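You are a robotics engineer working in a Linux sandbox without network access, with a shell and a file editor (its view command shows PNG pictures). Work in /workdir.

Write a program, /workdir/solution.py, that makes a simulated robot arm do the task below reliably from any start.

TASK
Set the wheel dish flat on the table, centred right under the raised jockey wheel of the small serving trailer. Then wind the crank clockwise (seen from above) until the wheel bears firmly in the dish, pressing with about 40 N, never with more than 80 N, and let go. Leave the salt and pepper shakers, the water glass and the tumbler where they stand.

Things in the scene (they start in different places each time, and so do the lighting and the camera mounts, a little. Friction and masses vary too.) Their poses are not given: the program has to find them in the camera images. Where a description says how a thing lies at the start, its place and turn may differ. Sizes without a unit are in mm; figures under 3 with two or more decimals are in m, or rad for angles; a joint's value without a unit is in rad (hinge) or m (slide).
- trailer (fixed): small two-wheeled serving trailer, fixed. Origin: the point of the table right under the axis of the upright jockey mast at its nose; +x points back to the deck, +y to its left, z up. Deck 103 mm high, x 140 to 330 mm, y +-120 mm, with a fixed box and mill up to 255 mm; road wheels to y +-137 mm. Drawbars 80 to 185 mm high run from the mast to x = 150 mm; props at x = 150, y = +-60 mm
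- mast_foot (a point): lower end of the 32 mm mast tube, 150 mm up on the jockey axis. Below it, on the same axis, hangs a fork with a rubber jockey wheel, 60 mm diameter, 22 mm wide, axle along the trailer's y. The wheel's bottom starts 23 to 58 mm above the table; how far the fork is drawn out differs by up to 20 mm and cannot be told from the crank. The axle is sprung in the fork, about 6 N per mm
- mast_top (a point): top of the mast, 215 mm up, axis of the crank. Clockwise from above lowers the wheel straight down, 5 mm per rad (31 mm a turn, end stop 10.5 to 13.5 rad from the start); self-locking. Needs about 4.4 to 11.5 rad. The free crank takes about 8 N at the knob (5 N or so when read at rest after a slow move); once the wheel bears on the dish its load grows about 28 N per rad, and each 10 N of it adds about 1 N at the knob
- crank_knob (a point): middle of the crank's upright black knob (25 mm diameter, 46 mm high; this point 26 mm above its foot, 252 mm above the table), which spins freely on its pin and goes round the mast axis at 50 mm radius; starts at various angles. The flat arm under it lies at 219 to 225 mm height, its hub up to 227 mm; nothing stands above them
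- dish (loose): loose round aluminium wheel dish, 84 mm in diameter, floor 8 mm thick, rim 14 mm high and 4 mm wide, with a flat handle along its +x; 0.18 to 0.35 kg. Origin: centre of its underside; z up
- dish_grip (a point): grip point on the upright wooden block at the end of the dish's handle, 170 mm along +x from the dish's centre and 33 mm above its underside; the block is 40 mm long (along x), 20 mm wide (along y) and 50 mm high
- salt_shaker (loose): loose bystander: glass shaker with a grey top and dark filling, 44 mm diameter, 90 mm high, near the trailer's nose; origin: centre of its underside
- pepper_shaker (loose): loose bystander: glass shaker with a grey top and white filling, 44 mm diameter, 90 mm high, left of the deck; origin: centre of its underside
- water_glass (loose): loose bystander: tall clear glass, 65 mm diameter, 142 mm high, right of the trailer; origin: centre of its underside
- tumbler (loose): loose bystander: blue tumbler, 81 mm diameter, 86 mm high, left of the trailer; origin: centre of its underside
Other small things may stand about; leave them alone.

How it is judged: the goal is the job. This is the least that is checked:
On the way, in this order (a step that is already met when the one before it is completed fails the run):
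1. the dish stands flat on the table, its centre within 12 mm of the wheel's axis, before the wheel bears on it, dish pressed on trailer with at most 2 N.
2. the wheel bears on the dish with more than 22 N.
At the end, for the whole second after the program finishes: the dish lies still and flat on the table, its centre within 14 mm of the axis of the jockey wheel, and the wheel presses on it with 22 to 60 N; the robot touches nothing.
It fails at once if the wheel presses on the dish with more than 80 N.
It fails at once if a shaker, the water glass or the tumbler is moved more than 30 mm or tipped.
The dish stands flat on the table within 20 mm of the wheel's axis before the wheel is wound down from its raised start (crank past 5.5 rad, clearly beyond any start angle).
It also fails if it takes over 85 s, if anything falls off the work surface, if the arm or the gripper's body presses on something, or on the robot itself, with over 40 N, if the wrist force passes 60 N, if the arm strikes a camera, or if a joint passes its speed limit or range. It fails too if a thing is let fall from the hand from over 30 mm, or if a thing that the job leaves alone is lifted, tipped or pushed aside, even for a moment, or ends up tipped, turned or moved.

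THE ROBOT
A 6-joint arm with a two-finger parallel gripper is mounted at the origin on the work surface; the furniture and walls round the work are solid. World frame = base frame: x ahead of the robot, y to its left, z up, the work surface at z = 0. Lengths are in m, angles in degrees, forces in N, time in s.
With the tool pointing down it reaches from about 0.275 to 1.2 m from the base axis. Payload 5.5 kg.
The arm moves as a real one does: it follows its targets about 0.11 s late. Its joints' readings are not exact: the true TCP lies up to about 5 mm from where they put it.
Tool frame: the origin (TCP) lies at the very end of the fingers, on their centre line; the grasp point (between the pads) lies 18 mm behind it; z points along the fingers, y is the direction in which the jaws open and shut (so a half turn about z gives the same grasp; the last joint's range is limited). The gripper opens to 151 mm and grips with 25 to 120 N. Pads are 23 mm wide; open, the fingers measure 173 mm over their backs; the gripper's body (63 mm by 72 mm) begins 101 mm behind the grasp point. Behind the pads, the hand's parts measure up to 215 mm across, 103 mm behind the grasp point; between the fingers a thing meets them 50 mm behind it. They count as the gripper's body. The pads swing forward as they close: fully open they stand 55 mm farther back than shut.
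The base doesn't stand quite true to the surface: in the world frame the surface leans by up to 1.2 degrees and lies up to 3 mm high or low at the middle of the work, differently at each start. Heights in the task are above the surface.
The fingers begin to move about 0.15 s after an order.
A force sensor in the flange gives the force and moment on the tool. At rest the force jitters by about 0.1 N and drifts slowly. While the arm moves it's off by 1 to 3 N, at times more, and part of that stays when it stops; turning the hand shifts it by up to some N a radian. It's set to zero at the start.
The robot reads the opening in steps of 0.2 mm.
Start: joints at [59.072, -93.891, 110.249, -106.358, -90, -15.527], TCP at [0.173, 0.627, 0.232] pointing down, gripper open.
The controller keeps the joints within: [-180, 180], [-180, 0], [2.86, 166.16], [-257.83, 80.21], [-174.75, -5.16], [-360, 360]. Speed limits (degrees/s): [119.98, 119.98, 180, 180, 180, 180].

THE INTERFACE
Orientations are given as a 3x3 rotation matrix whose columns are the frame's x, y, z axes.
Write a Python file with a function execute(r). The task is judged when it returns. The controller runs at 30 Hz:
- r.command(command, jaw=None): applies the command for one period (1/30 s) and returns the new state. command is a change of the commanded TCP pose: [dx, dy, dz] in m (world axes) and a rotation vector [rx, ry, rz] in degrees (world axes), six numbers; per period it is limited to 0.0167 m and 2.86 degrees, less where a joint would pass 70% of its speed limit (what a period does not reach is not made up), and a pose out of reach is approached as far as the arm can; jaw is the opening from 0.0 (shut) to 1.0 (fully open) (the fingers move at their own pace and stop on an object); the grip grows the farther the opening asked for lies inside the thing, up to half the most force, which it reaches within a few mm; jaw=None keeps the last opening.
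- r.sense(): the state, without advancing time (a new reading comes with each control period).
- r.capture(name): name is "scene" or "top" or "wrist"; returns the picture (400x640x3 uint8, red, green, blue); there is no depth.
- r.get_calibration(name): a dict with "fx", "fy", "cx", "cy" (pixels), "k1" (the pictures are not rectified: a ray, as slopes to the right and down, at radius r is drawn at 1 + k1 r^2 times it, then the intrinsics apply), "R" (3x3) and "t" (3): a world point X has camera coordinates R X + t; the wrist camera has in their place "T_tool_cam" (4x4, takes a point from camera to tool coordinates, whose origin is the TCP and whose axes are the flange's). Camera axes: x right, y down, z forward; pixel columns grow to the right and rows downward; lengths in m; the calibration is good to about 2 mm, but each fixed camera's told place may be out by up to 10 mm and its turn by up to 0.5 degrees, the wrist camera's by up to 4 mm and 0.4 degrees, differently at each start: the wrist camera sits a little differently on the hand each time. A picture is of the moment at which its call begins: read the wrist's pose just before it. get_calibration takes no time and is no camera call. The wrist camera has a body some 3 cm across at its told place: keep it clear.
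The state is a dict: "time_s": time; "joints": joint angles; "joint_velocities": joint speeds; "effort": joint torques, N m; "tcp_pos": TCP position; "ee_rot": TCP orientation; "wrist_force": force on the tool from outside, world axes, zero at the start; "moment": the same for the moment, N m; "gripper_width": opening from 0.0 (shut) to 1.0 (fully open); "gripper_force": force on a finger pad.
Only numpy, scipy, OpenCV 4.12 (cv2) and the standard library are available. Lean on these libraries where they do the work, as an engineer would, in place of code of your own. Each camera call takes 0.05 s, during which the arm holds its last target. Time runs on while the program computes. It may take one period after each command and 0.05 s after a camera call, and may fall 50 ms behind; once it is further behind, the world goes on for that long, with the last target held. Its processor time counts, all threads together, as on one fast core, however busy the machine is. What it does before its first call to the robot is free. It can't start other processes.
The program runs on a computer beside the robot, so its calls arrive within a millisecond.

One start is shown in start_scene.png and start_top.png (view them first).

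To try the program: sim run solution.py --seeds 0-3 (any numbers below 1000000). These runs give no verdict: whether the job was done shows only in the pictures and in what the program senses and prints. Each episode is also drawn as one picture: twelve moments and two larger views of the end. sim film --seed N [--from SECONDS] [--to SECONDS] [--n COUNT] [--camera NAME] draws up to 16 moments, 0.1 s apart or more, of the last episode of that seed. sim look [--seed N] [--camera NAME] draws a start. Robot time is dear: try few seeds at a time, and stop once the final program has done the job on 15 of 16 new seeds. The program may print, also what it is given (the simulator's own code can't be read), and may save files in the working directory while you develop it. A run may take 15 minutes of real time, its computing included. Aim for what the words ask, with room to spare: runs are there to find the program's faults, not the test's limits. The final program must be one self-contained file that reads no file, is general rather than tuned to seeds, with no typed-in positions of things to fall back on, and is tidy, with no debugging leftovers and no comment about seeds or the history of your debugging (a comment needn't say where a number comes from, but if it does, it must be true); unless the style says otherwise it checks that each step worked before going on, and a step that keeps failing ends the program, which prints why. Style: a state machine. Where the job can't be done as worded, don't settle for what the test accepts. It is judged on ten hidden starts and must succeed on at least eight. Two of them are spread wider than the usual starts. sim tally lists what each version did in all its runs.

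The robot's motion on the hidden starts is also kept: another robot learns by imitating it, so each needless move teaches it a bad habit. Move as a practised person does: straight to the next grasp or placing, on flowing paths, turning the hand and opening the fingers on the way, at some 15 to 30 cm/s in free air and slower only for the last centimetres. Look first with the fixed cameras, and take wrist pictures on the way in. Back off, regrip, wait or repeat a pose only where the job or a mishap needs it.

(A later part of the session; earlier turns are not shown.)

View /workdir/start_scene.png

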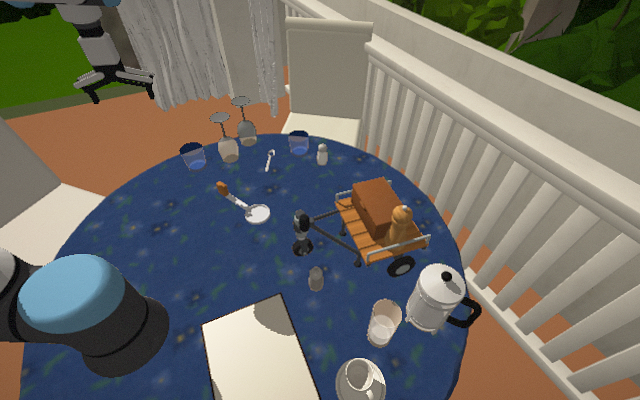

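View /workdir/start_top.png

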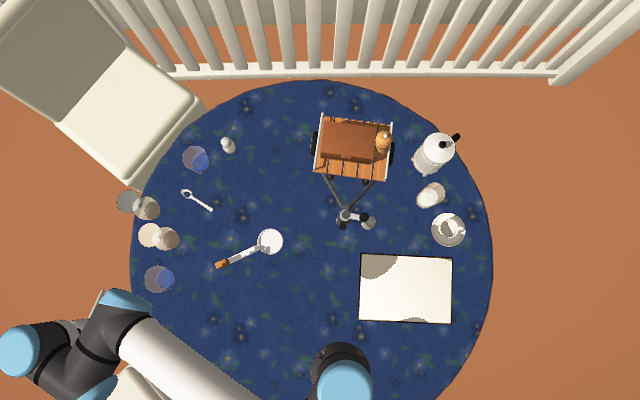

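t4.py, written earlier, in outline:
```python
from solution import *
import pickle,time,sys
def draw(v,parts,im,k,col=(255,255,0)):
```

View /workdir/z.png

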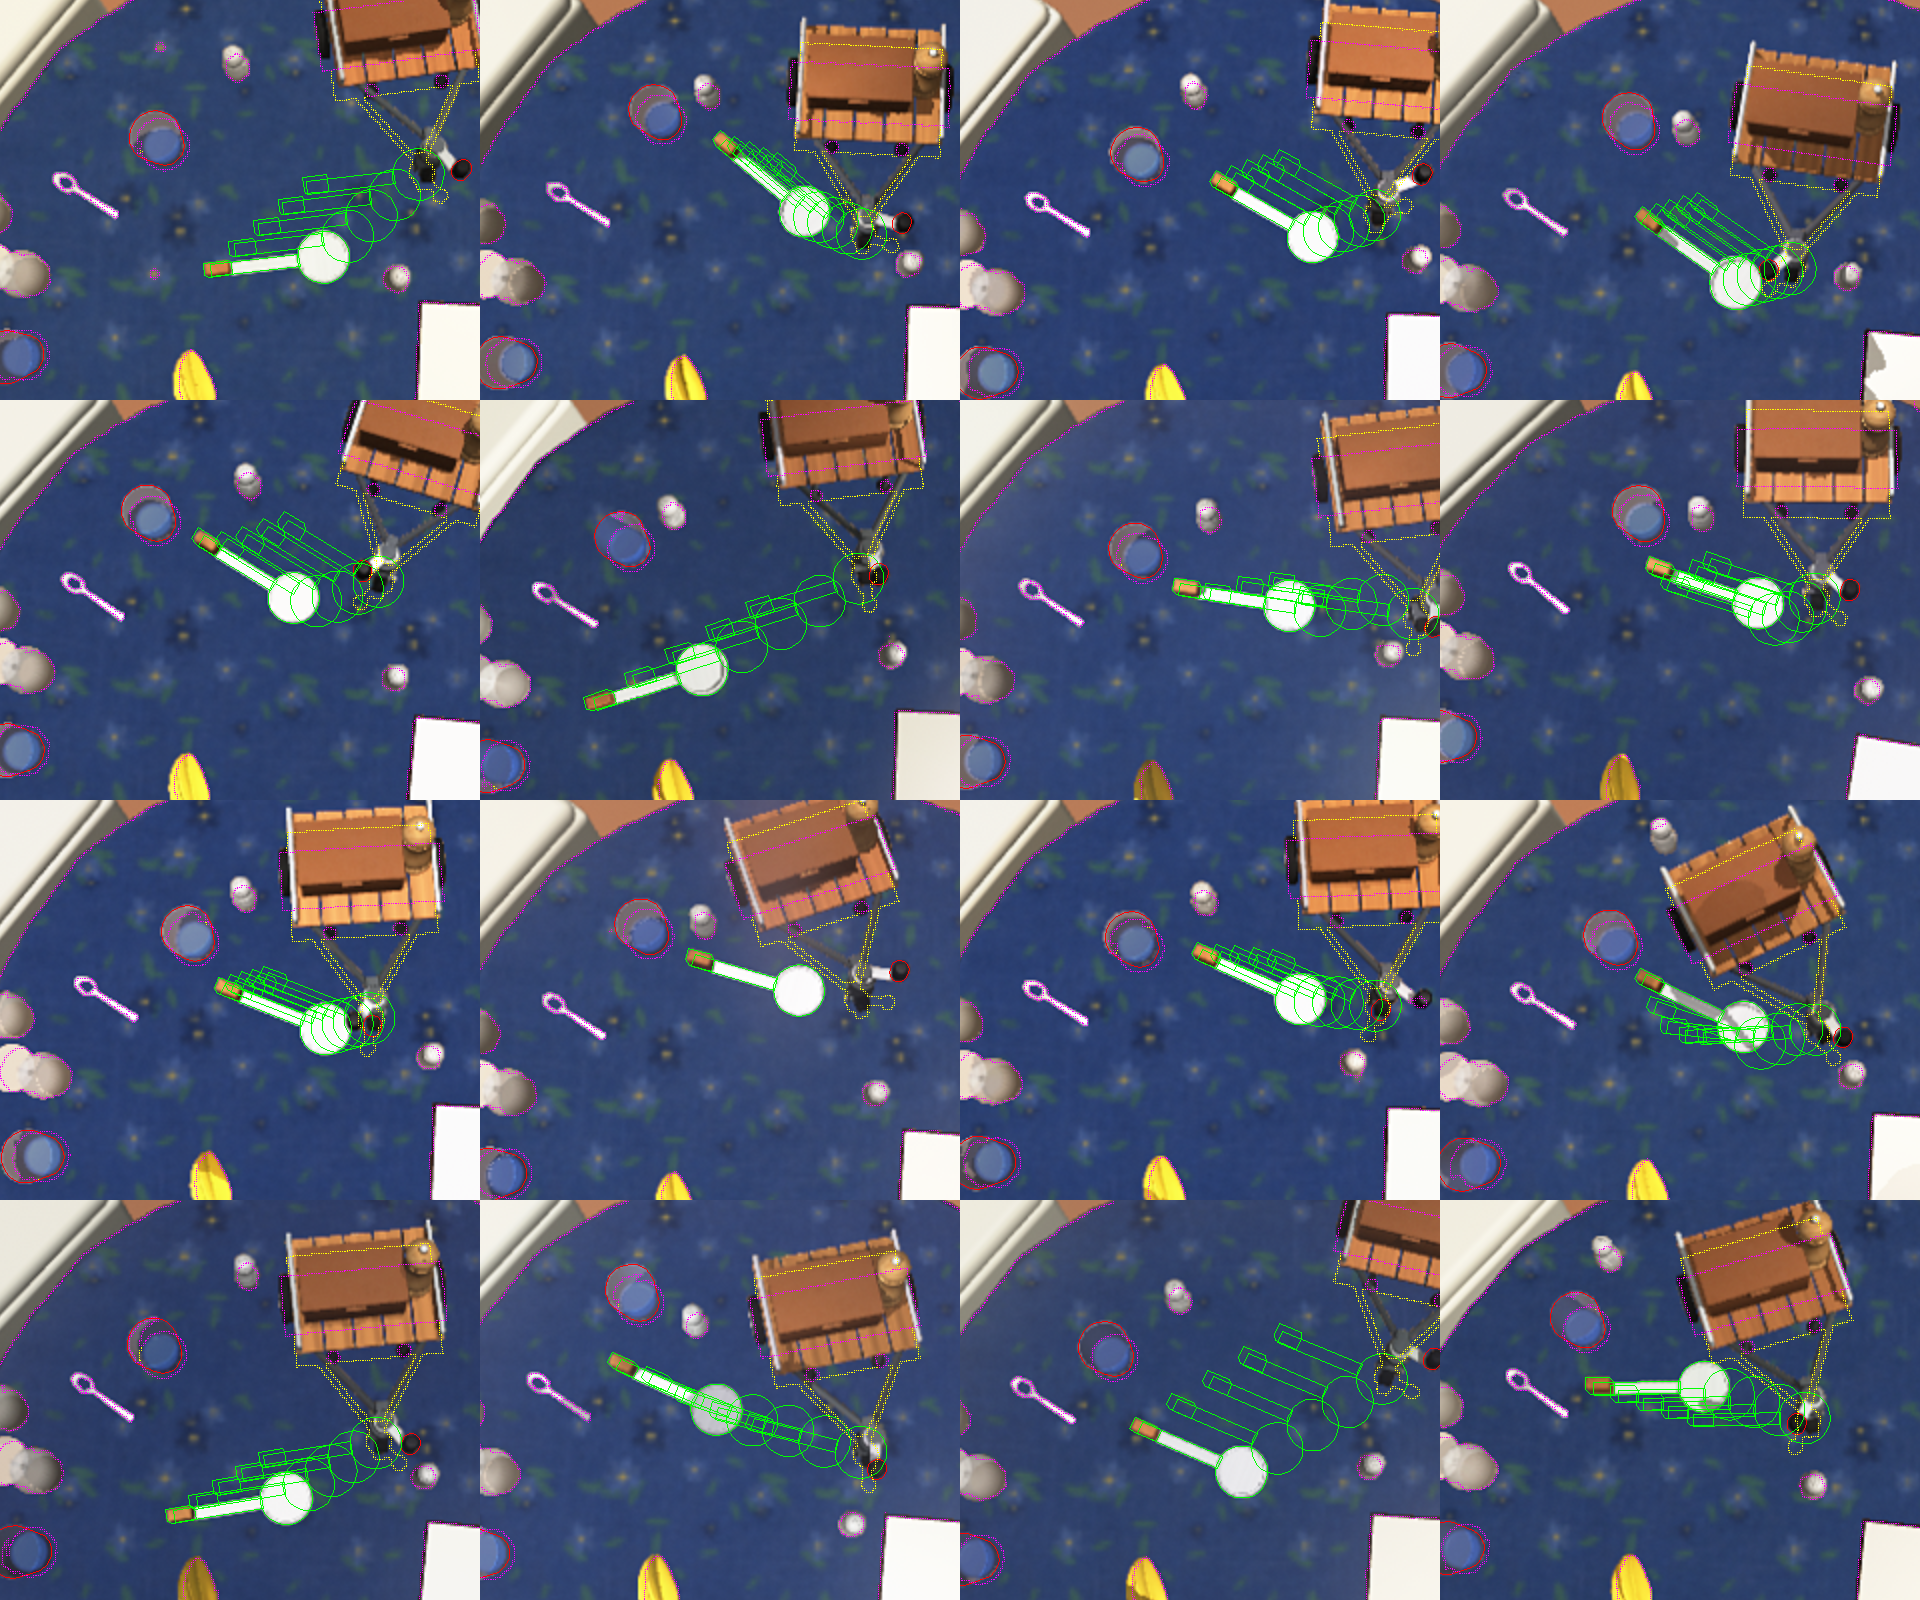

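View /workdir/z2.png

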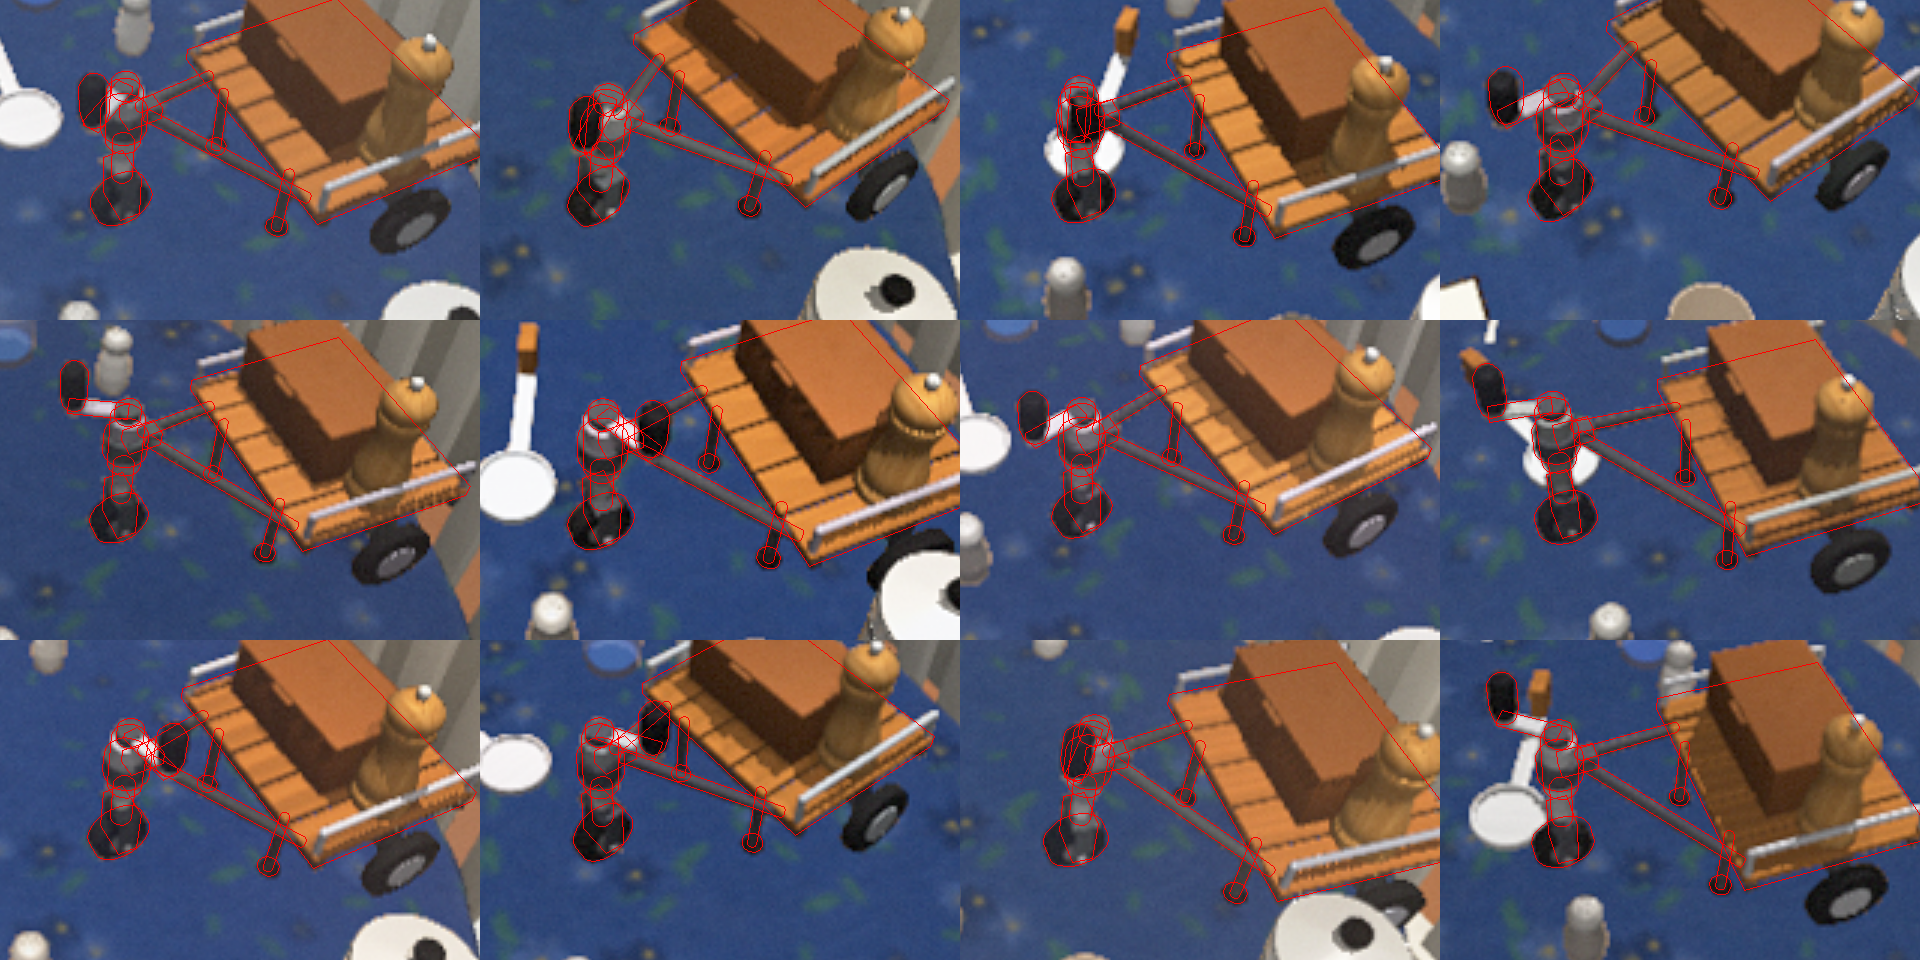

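```bash
cd /workdir; sed -i 's/sel=\[.*\]/sel=[78,54,50,32,34,66,37,57,46,60,58,73,0,19,21,6]/' t4.py; python3 t4.py >/dev/null; python3 -c "
from t4 import *
v,_=load(0); print(find_tumblers(v))
o=[]
for s in (0,20,49,41):
    v,_=load(s); U=find_tumblers(v); u=max(U,key=lambda u:u[0]); im=cv2.resize(v.image,None,fx=8,fy=8,interpolation=cv2.INTER_CUBIC); draw(v,[TUMBLER+u],im,8,(255,0,0)); c=np.int32(v.project(u+[0,0,.04])*8); o.append(im[c[1]-200:c[1]+200,c[0]-200:c[0]+200])
cv2.imwrite('z2.png',np.hstack(o)[:,:,::-1])"
```

View /workdir/z.png

View /workdir/z2.png

```text
[array([0.30838665, 0.57611541, 0.        ]), array([0.67477255, 0.35117544, 0.        ])]
```

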